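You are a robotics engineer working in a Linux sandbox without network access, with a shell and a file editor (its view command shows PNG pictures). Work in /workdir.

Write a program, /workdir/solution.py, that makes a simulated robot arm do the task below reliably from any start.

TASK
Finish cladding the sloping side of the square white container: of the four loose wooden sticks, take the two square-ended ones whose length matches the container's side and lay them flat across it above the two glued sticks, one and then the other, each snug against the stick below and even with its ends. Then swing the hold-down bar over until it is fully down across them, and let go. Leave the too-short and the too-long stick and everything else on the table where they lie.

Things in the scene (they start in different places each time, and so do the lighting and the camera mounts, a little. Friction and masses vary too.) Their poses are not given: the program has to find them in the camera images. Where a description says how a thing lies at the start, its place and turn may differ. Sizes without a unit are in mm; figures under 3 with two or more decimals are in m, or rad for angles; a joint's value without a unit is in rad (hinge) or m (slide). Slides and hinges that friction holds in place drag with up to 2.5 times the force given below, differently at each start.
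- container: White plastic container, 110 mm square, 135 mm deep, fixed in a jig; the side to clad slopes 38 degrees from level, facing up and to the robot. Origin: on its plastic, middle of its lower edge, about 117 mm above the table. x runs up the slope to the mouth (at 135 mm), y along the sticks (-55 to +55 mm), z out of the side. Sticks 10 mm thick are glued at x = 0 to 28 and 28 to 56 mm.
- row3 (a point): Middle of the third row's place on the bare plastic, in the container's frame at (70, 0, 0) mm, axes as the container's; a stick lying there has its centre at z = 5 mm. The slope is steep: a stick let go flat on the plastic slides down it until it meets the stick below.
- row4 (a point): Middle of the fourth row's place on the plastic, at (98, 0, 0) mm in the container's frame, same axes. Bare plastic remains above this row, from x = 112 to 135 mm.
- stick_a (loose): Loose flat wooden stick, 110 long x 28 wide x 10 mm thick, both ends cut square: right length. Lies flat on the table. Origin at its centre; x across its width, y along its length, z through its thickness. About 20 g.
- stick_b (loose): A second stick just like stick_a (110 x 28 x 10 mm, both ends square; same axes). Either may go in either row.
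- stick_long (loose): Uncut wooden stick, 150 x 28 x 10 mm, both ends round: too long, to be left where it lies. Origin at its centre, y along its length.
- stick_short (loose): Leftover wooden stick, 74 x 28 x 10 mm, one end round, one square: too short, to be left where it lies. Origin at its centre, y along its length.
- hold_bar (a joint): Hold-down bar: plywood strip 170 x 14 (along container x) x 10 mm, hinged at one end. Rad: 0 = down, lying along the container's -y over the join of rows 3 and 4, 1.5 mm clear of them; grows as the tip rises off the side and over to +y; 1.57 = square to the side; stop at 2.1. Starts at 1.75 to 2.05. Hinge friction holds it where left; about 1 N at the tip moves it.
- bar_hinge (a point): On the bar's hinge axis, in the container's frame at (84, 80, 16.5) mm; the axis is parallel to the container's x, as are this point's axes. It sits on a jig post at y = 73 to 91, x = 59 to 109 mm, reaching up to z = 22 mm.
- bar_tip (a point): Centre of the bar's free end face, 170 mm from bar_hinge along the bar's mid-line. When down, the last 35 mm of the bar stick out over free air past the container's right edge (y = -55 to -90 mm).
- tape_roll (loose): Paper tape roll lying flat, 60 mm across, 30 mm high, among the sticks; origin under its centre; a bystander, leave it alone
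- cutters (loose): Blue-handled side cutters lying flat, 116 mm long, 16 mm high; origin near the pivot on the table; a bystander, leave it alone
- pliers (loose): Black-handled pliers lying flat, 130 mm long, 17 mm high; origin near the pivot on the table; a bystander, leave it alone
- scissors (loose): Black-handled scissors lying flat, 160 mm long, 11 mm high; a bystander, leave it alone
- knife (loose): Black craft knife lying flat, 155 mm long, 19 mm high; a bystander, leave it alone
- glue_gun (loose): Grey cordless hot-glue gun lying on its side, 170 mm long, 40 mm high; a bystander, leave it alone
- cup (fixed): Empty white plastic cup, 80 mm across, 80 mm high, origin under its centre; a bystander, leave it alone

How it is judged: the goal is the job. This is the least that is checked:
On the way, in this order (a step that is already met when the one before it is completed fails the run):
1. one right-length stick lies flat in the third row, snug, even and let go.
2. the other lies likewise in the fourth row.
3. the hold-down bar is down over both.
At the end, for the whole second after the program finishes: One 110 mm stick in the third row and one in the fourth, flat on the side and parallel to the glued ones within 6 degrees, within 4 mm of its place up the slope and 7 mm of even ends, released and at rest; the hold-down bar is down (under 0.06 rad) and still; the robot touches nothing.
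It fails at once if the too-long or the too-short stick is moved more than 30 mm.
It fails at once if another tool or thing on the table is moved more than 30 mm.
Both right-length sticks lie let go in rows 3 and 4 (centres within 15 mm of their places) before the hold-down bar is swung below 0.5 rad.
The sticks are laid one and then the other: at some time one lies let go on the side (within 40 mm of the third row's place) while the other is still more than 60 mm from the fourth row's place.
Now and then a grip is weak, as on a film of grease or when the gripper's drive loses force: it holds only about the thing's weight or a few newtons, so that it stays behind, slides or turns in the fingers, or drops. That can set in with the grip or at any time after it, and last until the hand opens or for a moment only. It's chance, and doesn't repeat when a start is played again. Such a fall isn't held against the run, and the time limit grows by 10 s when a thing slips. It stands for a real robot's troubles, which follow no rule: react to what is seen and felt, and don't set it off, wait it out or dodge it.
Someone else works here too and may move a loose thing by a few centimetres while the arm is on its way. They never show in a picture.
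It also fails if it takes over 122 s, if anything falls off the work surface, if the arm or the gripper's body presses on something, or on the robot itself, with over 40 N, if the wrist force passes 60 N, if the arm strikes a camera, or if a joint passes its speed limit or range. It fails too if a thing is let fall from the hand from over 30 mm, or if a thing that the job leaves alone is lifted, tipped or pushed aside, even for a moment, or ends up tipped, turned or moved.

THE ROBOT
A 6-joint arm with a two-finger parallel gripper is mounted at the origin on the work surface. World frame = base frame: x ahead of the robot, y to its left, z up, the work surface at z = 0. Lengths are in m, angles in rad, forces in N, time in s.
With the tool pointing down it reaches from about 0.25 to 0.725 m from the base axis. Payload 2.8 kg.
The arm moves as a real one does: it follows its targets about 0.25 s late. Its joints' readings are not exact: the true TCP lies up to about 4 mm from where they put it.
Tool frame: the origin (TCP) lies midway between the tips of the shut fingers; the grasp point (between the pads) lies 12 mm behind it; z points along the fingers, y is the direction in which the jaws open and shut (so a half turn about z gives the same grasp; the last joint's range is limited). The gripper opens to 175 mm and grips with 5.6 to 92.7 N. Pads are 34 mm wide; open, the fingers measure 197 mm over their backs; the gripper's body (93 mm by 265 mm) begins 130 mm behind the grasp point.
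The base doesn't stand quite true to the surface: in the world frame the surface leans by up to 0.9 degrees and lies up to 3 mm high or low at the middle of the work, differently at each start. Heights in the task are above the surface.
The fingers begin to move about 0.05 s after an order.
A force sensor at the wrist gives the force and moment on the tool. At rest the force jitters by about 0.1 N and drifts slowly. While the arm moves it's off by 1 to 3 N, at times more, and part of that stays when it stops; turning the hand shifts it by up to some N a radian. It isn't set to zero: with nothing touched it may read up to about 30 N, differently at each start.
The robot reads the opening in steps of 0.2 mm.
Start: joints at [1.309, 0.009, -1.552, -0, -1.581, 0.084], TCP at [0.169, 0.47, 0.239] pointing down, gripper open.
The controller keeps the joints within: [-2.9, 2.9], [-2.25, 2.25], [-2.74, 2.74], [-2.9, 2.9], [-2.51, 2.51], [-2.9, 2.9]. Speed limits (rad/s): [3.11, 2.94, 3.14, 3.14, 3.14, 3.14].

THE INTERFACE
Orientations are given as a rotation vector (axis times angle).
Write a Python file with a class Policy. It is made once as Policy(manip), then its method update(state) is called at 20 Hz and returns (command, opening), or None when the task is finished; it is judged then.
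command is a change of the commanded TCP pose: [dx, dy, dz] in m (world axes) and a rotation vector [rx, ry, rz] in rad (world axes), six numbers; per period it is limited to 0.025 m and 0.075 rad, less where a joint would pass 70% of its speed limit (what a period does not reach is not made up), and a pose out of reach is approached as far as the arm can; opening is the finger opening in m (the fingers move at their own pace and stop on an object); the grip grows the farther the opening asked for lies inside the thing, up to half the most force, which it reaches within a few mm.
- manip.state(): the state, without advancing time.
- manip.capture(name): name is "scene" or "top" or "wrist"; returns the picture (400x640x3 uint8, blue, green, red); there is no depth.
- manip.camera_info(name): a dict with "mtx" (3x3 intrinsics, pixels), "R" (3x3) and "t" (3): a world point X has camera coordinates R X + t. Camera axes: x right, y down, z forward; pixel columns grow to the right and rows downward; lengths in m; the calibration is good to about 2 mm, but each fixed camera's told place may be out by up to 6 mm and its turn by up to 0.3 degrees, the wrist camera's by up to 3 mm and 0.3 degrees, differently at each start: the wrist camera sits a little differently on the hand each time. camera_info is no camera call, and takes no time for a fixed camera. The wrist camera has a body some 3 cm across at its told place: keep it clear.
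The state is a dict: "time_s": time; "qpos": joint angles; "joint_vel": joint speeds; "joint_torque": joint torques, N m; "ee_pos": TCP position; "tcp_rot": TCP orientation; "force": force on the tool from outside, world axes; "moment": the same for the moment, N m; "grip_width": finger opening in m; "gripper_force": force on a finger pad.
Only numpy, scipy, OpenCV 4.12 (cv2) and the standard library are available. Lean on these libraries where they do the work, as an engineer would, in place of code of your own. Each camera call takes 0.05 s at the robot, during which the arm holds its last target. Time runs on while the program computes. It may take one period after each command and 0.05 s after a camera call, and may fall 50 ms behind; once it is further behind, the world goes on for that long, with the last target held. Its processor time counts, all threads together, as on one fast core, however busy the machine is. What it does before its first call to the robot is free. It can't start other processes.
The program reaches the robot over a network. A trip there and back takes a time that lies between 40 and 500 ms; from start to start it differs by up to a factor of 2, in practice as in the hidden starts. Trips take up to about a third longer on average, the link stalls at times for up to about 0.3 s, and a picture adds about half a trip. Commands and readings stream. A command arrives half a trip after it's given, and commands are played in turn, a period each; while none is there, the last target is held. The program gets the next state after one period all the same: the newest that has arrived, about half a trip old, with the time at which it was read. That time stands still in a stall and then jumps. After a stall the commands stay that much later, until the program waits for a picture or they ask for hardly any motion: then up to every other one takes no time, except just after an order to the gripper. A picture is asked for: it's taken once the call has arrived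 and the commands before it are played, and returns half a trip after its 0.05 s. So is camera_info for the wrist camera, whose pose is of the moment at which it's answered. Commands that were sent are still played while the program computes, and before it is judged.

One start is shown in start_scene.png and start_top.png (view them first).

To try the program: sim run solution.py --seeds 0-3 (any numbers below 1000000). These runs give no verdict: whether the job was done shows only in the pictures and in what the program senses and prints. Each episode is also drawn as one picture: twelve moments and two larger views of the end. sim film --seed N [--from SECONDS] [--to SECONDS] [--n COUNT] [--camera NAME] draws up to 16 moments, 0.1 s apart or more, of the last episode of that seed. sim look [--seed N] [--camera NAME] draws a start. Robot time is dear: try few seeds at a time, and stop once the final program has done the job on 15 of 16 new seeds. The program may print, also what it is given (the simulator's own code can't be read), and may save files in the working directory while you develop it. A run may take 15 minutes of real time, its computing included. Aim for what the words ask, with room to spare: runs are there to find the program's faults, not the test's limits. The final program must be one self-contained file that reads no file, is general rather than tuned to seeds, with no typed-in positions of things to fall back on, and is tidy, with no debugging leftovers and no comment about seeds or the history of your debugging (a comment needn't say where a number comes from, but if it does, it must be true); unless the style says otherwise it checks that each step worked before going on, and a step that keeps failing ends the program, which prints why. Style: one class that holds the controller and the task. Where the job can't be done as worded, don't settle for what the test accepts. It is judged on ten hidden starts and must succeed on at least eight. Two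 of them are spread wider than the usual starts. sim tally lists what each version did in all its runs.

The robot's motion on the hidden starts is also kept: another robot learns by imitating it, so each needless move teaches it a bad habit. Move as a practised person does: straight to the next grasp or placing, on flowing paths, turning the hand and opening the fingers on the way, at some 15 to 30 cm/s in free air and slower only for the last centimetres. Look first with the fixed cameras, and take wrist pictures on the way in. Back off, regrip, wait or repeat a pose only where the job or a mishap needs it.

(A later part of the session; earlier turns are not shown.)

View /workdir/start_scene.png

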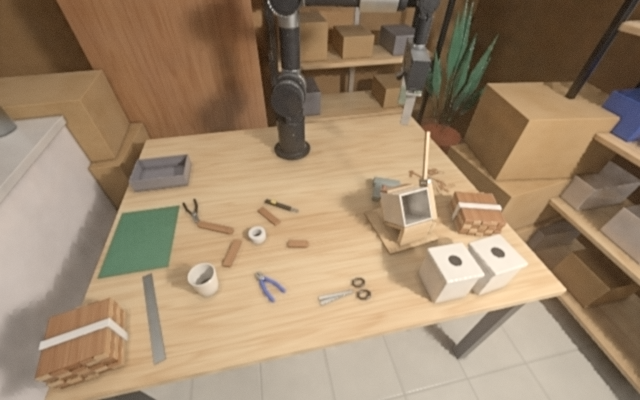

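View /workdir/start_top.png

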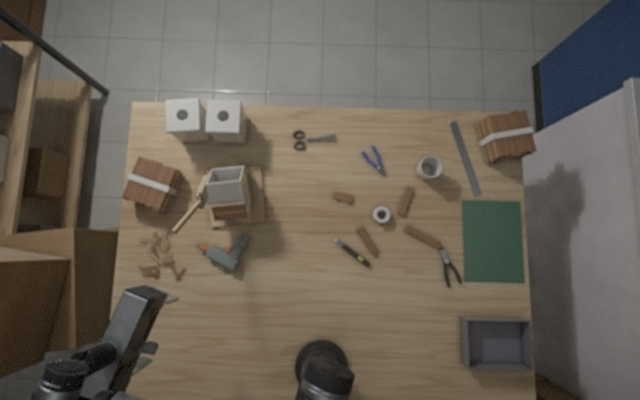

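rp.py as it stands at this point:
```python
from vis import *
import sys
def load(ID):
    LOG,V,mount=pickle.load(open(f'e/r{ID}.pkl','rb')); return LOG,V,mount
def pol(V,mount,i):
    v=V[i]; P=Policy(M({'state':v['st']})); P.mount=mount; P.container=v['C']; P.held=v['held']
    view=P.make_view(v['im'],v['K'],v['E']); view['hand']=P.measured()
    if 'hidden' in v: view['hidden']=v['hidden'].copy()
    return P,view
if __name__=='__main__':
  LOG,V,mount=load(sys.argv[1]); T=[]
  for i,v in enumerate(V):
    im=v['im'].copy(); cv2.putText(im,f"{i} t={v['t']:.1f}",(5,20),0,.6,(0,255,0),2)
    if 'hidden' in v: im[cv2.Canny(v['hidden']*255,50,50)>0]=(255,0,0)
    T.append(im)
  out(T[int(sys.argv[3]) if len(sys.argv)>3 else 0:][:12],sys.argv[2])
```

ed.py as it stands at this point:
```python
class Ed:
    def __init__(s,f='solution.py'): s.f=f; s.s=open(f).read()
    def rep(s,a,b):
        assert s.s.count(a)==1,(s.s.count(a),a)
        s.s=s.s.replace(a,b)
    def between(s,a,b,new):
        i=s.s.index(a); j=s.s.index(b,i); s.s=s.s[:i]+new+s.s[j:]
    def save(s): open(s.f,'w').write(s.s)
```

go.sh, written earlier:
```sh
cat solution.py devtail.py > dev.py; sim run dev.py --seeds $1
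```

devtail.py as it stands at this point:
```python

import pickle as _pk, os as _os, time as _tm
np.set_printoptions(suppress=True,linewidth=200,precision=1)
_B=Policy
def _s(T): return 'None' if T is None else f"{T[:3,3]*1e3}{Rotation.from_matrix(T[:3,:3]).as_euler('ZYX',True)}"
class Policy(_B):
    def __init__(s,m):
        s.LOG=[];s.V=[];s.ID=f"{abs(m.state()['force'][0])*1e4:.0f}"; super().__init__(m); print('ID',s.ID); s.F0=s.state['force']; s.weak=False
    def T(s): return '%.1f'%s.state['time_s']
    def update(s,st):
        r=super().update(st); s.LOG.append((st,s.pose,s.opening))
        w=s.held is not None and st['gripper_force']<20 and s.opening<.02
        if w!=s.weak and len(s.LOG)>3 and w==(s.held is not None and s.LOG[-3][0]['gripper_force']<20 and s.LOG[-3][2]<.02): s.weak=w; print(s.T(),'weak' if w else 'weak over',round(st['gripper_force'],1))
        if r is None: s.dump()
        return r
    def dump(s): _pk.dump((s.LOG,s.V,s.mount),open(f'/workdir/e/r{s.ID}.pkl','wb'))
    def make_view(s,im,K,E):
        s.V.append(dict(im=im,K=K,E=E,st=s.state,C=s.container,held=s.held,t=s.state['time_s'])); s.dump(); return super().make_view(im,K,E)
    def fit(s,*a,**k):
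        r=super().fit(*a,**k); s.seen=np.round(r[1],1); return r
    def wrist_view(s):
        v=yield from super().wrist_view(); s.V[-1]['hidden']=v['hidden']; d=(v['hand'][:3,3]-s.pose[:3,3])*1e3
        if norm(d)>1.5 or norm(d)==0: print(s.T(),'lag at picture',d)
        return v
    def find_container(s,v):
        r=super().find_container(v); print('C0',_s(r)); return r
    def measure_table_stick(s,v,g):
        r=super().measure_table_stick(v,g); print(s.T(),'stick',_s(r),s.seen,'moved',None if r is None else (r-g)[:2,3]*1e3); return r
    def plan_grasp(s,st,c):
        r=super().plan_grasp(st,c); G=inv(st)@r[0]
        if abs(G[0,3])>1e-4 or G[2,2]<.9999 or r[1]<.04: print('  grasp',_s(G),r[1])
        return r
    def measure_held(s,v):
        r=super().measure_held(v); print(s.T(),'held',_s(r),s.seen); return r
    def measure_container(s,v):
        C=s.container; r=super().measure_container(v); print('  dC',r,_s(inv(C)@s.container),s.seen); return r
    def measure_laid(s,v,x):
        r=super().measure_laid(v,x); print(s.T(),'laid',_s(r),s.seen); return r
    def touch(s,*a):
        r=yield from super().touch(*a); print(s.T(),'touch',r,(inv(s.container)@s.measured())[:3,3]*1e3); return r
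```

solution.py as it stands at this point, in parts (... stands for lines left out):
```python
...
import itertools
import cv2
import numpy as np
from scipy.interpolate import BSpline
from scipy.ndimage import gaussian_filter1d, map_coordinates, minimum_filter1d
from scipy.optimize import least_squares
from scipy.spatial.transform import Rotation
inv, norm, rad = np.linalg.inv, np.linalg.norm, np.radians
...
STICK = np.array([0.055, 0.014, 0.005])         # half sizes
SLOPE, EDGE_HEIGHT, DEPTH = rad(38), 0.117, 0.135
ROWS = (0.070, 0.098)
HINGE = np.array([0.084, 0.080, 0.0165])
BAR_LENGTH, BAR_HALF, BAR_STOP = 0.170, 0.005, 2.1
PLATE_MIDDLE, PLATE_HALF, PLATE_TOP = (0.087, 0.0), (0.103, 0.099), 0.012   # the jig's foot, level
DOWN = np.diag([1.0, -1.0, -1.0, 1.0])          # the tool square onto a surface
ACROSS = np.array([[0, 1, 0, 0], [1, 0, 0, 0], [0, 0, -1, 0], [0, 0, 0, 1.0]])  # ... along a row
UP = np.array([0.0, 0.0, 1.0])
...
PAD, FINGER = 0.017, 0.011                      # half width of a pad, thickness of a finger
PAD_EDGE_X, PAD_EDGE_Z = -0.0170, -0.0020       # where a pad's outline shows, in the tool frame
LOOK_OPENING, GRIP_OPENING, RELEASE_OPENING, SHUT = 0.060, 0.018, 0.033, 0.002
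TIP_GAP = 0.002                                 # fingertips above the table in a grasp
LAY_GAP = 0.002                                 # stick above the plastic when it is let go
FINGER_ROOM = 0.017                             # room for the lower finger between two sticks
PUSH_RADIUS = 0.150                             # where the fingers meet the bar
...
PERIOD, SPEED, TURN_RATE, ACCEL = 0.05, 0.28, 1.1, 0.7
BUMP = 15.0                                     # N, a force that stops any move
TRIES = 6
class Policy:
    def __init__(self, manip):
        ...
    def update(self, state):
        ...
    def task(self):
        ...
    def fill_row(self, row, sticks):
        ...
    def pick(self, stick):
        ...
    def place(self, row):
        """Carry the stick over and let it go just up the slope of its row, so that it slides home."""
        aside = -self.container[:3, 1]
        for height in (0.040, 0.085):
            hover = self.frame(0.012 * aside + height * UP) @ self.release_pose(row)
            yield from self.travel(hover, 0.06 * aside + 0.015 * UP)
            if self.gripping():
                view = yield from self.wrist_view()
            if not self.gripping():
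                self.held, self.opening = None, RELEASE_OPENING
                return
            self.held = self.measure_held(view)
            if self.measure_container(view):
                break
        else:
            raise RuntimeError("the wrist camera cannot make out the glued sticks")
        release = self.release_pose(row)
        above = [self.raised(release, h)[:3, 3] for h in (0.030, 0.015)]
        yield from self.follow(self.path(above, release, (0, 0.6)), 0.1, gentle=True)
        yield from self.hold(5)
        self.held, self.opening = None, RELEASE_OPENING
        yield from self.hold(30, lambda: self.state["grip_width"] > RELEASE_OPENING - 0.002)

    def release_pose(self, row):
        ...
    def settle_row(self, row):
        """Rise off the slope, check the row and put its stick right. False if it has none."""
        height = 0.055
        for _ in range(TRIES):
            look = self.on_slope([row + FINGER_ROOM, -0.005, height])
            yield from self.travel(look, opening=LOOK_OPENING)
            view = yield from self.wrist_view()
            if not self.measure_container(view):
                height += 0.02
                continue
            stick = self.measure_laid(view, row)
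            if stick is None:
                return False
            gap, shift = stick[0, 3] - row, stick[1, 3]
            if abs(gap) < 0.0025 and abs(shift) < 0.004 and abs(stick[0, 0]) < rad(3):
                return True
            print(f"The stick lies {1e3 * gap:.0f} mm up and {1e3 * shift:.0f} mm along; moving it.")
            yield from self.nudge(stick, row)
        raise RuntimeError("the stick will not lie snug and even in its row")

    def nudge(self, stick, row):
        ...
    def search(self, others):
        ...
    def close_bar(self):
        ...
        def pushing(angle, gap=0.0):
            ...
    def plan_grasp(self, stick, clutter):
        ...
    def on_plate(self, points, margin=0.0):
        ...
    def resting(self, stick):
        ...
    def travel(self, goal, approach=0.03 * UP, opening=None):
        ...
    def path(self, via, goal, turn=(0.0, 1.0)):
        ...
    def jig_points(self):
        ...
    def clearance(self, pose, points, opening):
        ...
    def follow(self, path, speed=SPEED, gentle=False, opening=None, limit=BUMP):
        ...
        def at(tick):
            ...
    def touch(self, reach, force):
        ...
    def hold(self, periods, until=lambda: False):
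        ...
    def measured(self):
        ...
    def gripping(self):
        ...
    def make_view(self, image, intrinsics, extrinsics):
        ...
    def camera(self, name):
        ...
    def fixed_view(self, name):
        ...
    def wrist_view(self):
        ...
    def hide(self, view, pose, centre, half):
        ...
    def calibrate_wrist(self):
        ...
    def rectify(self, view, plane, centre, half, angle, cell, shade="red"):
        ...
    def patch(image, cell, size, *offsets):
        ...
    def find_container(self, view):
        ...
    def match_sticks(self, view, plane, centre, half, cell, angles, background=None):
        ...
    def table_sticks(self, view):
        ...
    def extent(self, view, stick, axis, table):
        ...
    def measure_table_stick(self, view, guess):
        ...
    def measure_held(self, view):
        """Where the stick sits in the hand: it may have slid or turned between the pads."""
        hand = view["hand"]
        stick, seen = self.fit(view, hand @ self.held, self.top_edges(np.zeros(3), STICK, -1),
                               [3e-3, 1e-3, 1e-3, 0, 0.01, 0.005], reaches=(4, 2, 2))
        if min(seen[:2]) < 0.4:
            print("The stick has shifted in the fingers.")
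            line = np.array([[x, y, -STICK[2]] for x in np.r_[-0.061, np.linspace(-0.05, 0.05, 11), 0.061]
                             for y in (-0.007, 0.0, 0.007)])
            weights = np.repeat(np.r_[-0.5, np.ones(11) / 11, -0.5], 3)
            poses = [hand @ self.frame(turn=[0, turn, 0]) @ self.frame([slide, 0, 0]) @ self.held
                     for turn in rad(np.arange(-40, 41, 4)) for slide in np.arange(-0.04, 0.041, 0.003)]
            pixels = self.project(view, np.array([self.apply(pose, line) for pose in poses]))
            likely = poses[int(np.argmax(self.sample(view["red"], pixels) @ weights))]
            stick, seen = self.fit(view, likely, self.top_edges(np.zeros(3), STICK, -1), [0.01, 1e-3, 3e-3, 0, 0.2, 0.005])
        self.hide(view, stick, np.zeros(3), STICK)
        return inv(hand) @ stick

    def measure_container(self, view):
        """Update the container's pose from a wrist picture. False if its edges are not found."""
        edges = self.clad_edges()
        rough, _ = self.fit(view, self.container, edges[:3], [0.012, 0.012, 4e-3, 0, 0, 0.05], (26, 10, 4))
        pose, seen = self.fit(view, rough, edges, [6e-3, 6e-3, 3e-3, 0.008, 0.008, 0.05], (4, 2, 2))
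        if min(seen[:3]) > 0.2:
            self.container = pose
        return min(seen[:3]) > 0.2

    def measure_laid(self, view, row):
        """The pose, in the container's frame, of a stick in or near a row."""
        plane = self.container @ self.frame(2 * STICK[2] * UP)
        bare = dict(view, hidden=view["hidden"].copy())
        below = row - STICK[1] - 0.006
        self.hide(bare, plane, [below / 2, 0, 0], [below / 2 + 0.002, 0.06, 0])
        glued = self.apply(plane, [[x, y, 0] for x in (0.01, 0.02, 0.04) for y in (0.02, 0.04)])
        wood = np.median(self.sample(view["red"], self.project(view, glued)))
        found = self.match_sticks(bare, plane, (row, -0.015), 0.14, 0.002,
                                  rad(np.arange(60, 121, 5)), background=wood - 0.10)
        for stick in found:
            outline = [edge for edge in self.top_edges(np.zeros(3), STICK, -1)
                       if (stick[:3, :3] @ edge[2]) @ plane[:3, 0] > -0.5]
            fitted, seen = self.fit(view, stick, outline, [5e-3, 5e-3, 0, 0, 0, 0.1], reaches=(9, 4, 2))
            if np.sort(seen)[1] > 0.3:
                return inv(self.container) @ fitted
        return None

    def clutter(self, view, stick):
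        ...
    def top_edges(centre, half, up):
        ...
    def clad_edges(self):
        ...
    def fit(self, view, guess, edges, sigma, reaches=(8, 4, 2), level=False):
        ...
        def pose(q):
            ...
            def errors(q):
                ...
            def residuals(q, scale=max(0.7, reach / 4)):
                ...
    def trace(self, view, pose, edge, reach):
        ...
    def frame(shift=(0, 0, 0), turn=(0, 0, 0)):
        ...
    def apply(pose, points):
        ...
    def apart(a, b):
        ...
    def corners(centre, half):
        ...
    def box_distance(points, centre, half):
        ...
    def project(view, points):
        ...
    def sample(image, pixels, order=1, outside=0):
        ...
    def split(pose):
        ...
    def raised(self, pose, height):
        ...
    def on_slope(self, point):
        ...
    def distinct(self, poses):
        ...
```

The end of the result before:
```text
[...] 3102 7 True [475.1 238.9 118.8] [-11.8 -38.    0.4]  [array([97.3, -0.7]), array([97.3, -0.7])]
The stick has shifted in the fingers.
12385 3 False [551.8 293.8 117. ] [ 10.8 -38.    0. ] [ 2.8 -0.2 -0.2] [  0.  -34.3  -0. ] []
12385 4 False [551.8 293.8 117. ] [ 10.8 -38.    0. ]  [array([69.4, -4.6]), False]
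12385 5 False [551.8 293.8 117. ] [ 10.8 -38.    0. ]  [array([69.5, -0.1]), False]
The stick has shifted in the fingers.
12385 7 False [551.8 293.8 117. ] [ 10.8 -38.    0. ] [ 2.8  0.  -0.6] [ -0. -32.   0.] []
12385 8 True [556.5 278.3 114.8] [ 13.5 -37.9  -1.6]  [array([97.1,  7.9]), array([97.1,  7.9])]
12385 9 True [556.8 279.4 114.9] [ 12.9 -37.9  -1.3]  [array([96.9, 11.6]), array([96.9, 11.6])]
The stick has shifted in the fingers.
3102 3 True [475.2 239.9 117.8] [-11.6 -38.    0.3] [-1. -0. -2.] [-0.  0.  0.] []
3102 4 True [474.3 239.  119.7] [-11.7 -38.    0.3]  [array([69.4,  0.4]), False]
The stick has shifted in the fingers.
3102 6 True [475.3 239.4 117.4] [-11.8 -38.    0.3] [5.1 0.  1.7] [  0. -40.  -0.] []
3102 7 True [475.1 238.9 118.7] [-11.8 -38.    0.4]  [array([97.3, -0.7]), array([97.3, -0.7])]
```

```bash
cd /workdir; cat > t7.py <<'E'
from rp import *
LOG,V,mount=load(12385)
for i in (4,5):
    P,v=pol(V,mount,i); hook(P); P.measure_container(v)
LOG,V,mount=load(3102)
P,v=pol(V,mount,4); P.measure_container(v); hook(P); P.measure_laid(v,.07)
out(TILES)
E
python3 t7.py
```

View /tmp/a.png

```text
   fit [1.0, 0.19, 1.0] [0.1, -0.18, -0.03]
   fit [1.0, 0.19, 1.0, 0.44] [0.07, -0.14, -0.04, 0.0]
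   fit [1.0, 0.19, 1.0] [0.07, -0.14, -0.09]
   fit [1.0, 0.19, 1.0, 0.44] [-0.09, 0.08, -0.03, 0.21]
   fit [0.0, 1.0, 1.0] [3.12, 0.13, -0.02]
```

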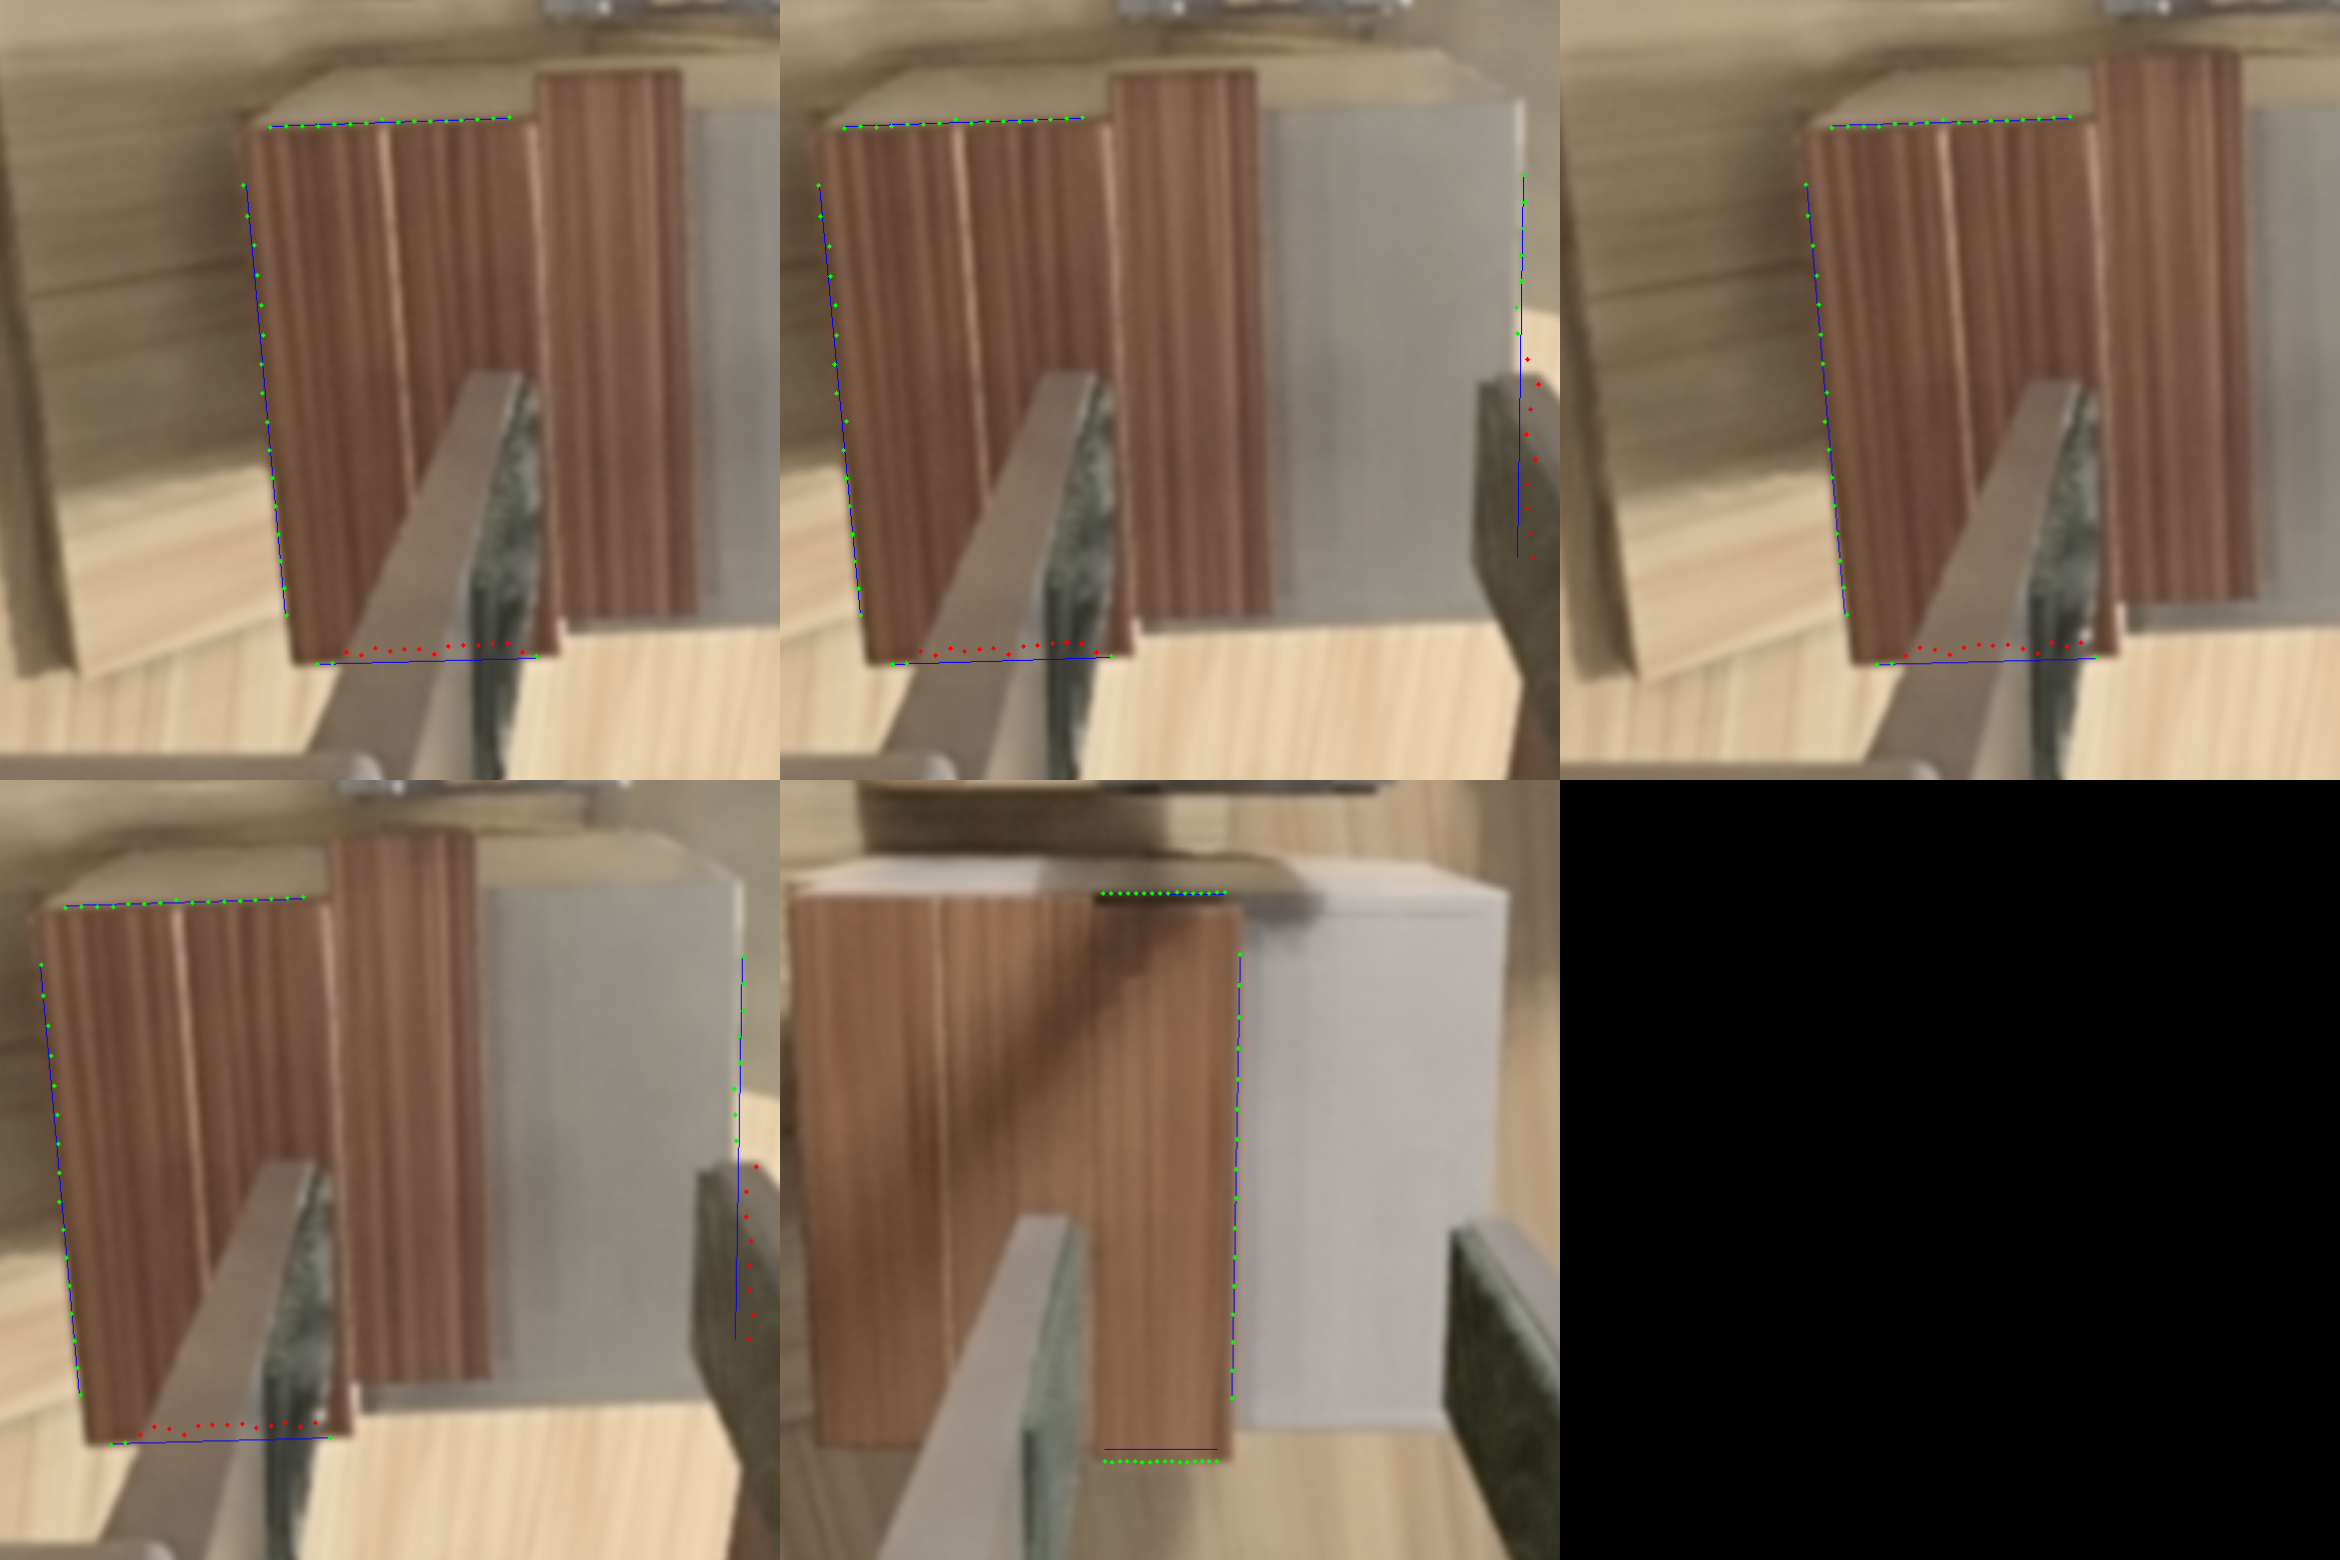

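```bash
cd /workdir; python3 - <<'E'
from ed import Ed
e=Ed()
e.rep('''        height = 0.055
''','''        along, height = (-0.025 if row == ROWS[0] else 0.0), 0.055   # the fingers hide no ends
''')
e.rep("-0.005, height]","along, height]")
e.rep("0.012 * aside + height","0.018 * aside + height")
e.between('''        hand = view["hand"]
        stick, seen''','''    def measure_container''','''        hand, edges = view["hand"], self.top_edges(np.zeros(3), STICK, -1)

        def fitted(guess, sigma):
            stick, seen = self.fit(view, guess, edges, sigma, reaches=(4, 2, 2))
            far_end = self.project(view, self.apply(stick, [[-STICK[0] - 0.002, 0, -STICK[2]]]))
            hidden = self.sample(view["hidden"], far_end, order=0, outside=1)[0]
            return stick if seen[1] > 0.4 and (seen[0] > 0.4 or hidden) else None

        stick = fitted(hand @ self.held, [3e-3, 1e-3, 1e-3, 0, 0.01, 0.005])
        if stick is None:
            print("The stick has shifted in the fingers.")
            along = np.r_[-0.060, np.linspace(-0.051, 0.051, 11), 0.060]
            line = np.array([[x, y, -STICK[2]] for x in along for y in (-0.012, 0.0, 0.012)])
            weights = np.repeat(np.r_[-0.3, np.ones(11) / 11, -0.3], 3)
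            poses = [hand @ self.frame(turn=[0, turn, 0]) @ self.frame([slide, 0, 0]) @ self.held
                     for turn in rad(np.arange(-40, 41, 4)) for slide in np.arange(-0.03, 0.031, 0.003)]
            pixels = self.project(view, np.array([self.apply(pose, line) for pose in poses]))
            stick = fitted(poses[int(np.argmax(self.sample(view["red"], pixels) @ weights))],
                           [0.01, 1e-3, 2e-3, 0, 0.2, 0.005])
        if stick is None:
            stick = hand @ self.held
        self.hide(view, stick, np.zeros(3), STICK)
        return inv(hand) @ stick

''')
e.between('''            outline = [edge for''','''            if np.sort(seen)[1]''','''            facing = lambda edge: plane[:3, :2].T @ stick[:3, :3] @ edge[2]
            edges = self.top_edges(np.zeros(3), STICK, -1)
            upper = max(edges, key=lambda edge: facing(edge)[0])
            far, near = sorted(edges[:2], key=lambda edge: facing(edge)[1])
            # The far end counts twice: the near one shows its end face and its shadow.
            fitted, seen = self.fit(view, stick, [upper, near, far, far], [5e-3, 5e-3, 0, 0, 0, 0.1], (9, 4, 2))
''')
e.rep("if np.sort(seen)[1] > 0.3:\n                return inv","if seen[0] > 0.3 and max(seen[1:]) > 0.3:\n                return inv")
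e.rep('''        if min(seen[:3]) > 0.2:
            self.container = pose
        return min(seen[:3]) > 0.2''','''        found = min(seen[0], seen[2]) > 0.5 and seen[1] > 0.15
        if found:
            self.container = pose
        return found''')
e.save()
d=Ed('devtail.py'); d.rep("=v['hidden'];","=v['hidden'].copy();"); d.save()
E
sh go.sh 0,1,3,4
```

```text
seed 0: ran (32.24 s, 0.63 s of it while the program computed)
  peaks (forces smoothed over 0.04 s; joint_speed as a share of its limit): {'wrist_N': 28.91, 'joint_speed': 0.42}
  printed:
    ID 41626
    C0 [481.3 100.7 117. ][ -0.1 -38.    0. ]
      grasp [35.5 -0.  -0.7][180.  16.   0.] 0.042
    5.0 stick [534.3 -85.8   6.2][ 176.7   -0.  -180. ] [1.  1.  1.  0.9] moved [-7.  -3.4]
      grasp [35.5  0.   1.6][180.   8.   0.] 0.042
    10.0 held [34.8 -0.1  4.5][ 0.  -7.9 -0. ] [0.9 1.  0.7 0.5]
      dC True [-5.2 -5.8  5.1][0.8 0.  0. ] [1.  0.9 0.9 0. ]
    13.1 lag at picture [ 1.3 -0.5 -1.6]
      dC True [ 1.  -1.1  1.3][-0.5 -0.2  0.1] [0.9 0.4 1.  0.7]
    13.1 laid [70.   1.8  5. ][ 90.   0. 180.] [1.  0.9 1.  1. ]
    16.1 stick [ 637.1 -149.2    5.1][ 43.9   0.  180. ] [1.  1.  0.9 1. ] moved [-6.  -5.1]
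    20.6 lag at picture [ 1.2 -0.8  0.1]
    20.6 held [-1.  -0.3 -3.1][-0.  -0.1  0. ] [0.9 0.8 0.2 0.6]
      dC True [0.3 0.5 0. ][ 0.4 -0.  -0. ] [1.  0.9 1.  0.1]
    21.4 weak 1.4
    21.6 weak over 46.3
    24.1 lag at picture [ 1.1 -0.1 -1.8]
      dC True [0.6 0.2 1. ][-0.1  0.1 -0.1] [1.  0.9 0.9 0.9]
    24.1 laid [97.3  0.6  5. ][ 90.2   0.  180. ] [1.  0.7 1.  1. ]
    29.7 touch True [ 84.1 -53.   19.6]
    Both sticks are laid and the bar is down.
seed 1: ran (36.09 s, 0.6 s of it while the program computed)
  peaks (forces smoothed over 0.04 s; joint_speed as a share of its limit): {'wrist_N': 16.52, 'joint_speed': 0.27}
  printed:
    ID 12385
    C0 [551.8 293.8 117. ][ 10.8 -38.    0. ]
    5.7 stick [ 524.3 -376.3    4.5][119.2  -0.  180. ] [1. 1. 1. 1.] moved [  1.8 -12.8]
    12.2 held [ 0.2 -0.5 -3.4][ 0.  -0.3 -0. ] [0.9 1.  0.3 0.6]
      dC True [  0.4 -15.   -3.2][ 1.8 -0.   0.1] [1.  1.  1.  0.5]
      dC True [-0.1 -1.2  0.1][-0.2 -0.1  0.1] [0.9 0.4 1.  0.8]
    15.4 laid [69.4 -2.7  5. ][  90.3    0.  -180. ] [1. 1. 1. 1.]
    19.2 stick [495.4 -45.4   3.5][164.2  -0.  180. ] [1. 1. 1. 1.] moved [  1.8 -13.2]
    24.8 held [ 0.5 -0.6 -3.7][ 0.  -0.4 -0. ] [1.  1.  0.3 0.5]
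      dC True [-0.8  0.3 -0.8][ 0.9 -0.   0. ] [1. 1. 1. 0.]
      dC True [ 0.6 -0.1  0.6][-0.7  0.1 -0.1] [0.9 0.8 1.  0.8]
    28.1 laid [97.3  1.1  5. ][ 90.6   0.  180. ] [1. 1. 1. 1.]
    33.6 touch True [ 84.2 -52.8  21.2]
    Both sticks are laid and the bar is down.
seed 3: ran (36.17 s, 0.6 s of it while the program computed)
  peaks (forces smoothed over 0.04 s; joint_speed as a share of its limit): {'wrist_N': 21.42, 'joint_speed': 0.32}; upsets: ['stick_a was moved 25 mm at 4.0 s']
  printed:
    ID 38045
    C0 [530.3  96.4 117. ][  1.9 -38.    0. ]
    5.8 stick [ 356.9 -240.3   -1.1][  -1.8   -0.  -180. ] [0.9 1.  0.5 0.9] moved [-17.6  21.7]
    11.3 held [-0.4 -0.5 -1.6][-0.   0.6 -0. ] [0.9 0.9 0.2 0.5]
      dC True [-4.  -0.5 -0.8][ 0.9 -0.   0. ] [0.9 0.9 1.  0.1]
      dC True [-0.1 -0.8  0.9][-0.3 -0.1  0.1] [1.  0.4 1.  0.8]
    14.8 laid [69.2 -0.7  5. ][ 89.8   0.  180. ] [1. 0. 1. 1.]
    18.6 stick [421.4 -87.5   1.6][164.1  -0.  180. ] [0.6 1.  0.9 0.8] moved [-3.8  4.1]
    24.3 held [-0.8 -0.5 -1.7][-0.   0.6 -0. ] [0.9 1.  0.2 0.6]
      dC True [-0.1  0.7 -1.1][ 0.2 -0.  -0. ] [0.9 0.9 1.  0.1]
      dC True [ 0.5 -0.2  1.6][-0.  0. -0.] [0.9 0.8 0.8 1. ]
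    27.6 laid [97.2 -0.4  5. ][ 89.7   0.  180. ] [1.  0.4 1.  1. ]
    33.6 touch True [ 84.5 -52.6  20.3]
    Both sticks are laid and the bar is down.
seed 4: ran (35.62 s, 0.59 s of it while the program computed)
  peaks (forces smoothed over 0.04 s; joint_speed as a share of its limit): {'wrist_N': 20.27, 'joint_speed': 0.29}
  printed:
    ID 94180
    C0 [568.7 117.8 117. ][-12.7 -38.    0. ]
    6.0 stick [ 567.5 -421.1    6.1][ 124.6   -0.  -180. ] [0.9 1.  0.9 0.9] moved [ 3.6 -0.9]
    11.9 held [-0.8 -0.4 -2.9][0. 0. 0.] [0.  1.  0.2 0.6]
      dC True [ 2.3 -3.  -0.3][ 1.6 -0.   0. ] [0.8 0.9 1.  0.6]
      dC True [ 0.3 -1.8  0.1][ 0.2 -0.1  0.1] [0.9 0.4 0.9 0.8]
    14.9 laid [69.8 -0.   5. ][ 89.5   0.  180. ] [1. 1. 1. 1.]
    18.6 lag at picture [0.4 0.4 1.5]
    18.6 stick [ 579.5 -134.6    6.4][ 141.6   -0.  -180. ] [0.9 1.  1.  1. ] moved [ 2.4 -0.9]
    24.1 held [-0.3 -0.3 -2. ][-0.   0.5 -0. ] [0.9 1.  0.2 0.5]
      dC True [-0.   1.5  0.2][-0.4  0.  -0. ] [1.  1.  1.  0.1]
      dC True [ 0.4 -0.5  0.8][ 0.1  0.1 -0.1] [0.8 0.8 1.  1. ]
    27.1 laid [97.7  0.5  5. ][ 89.9  -0.  180. ] [1.  0.9 1.  1. ]
    33.1 touch True [ 84.2 -52.7  20. ]
    Both sticks are laid and the bar is down.
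seed 0 drawn, picture: /workdir/pics/film_21_0.png
seed 1 drawn, picture: /workdir/pics/film_21_1.png
seed 3 drawn, picture: /workdir/pics/film_21_3.png
seed 4 drawn, picture: /workdir/pics/film_21_4.png
4 run
```

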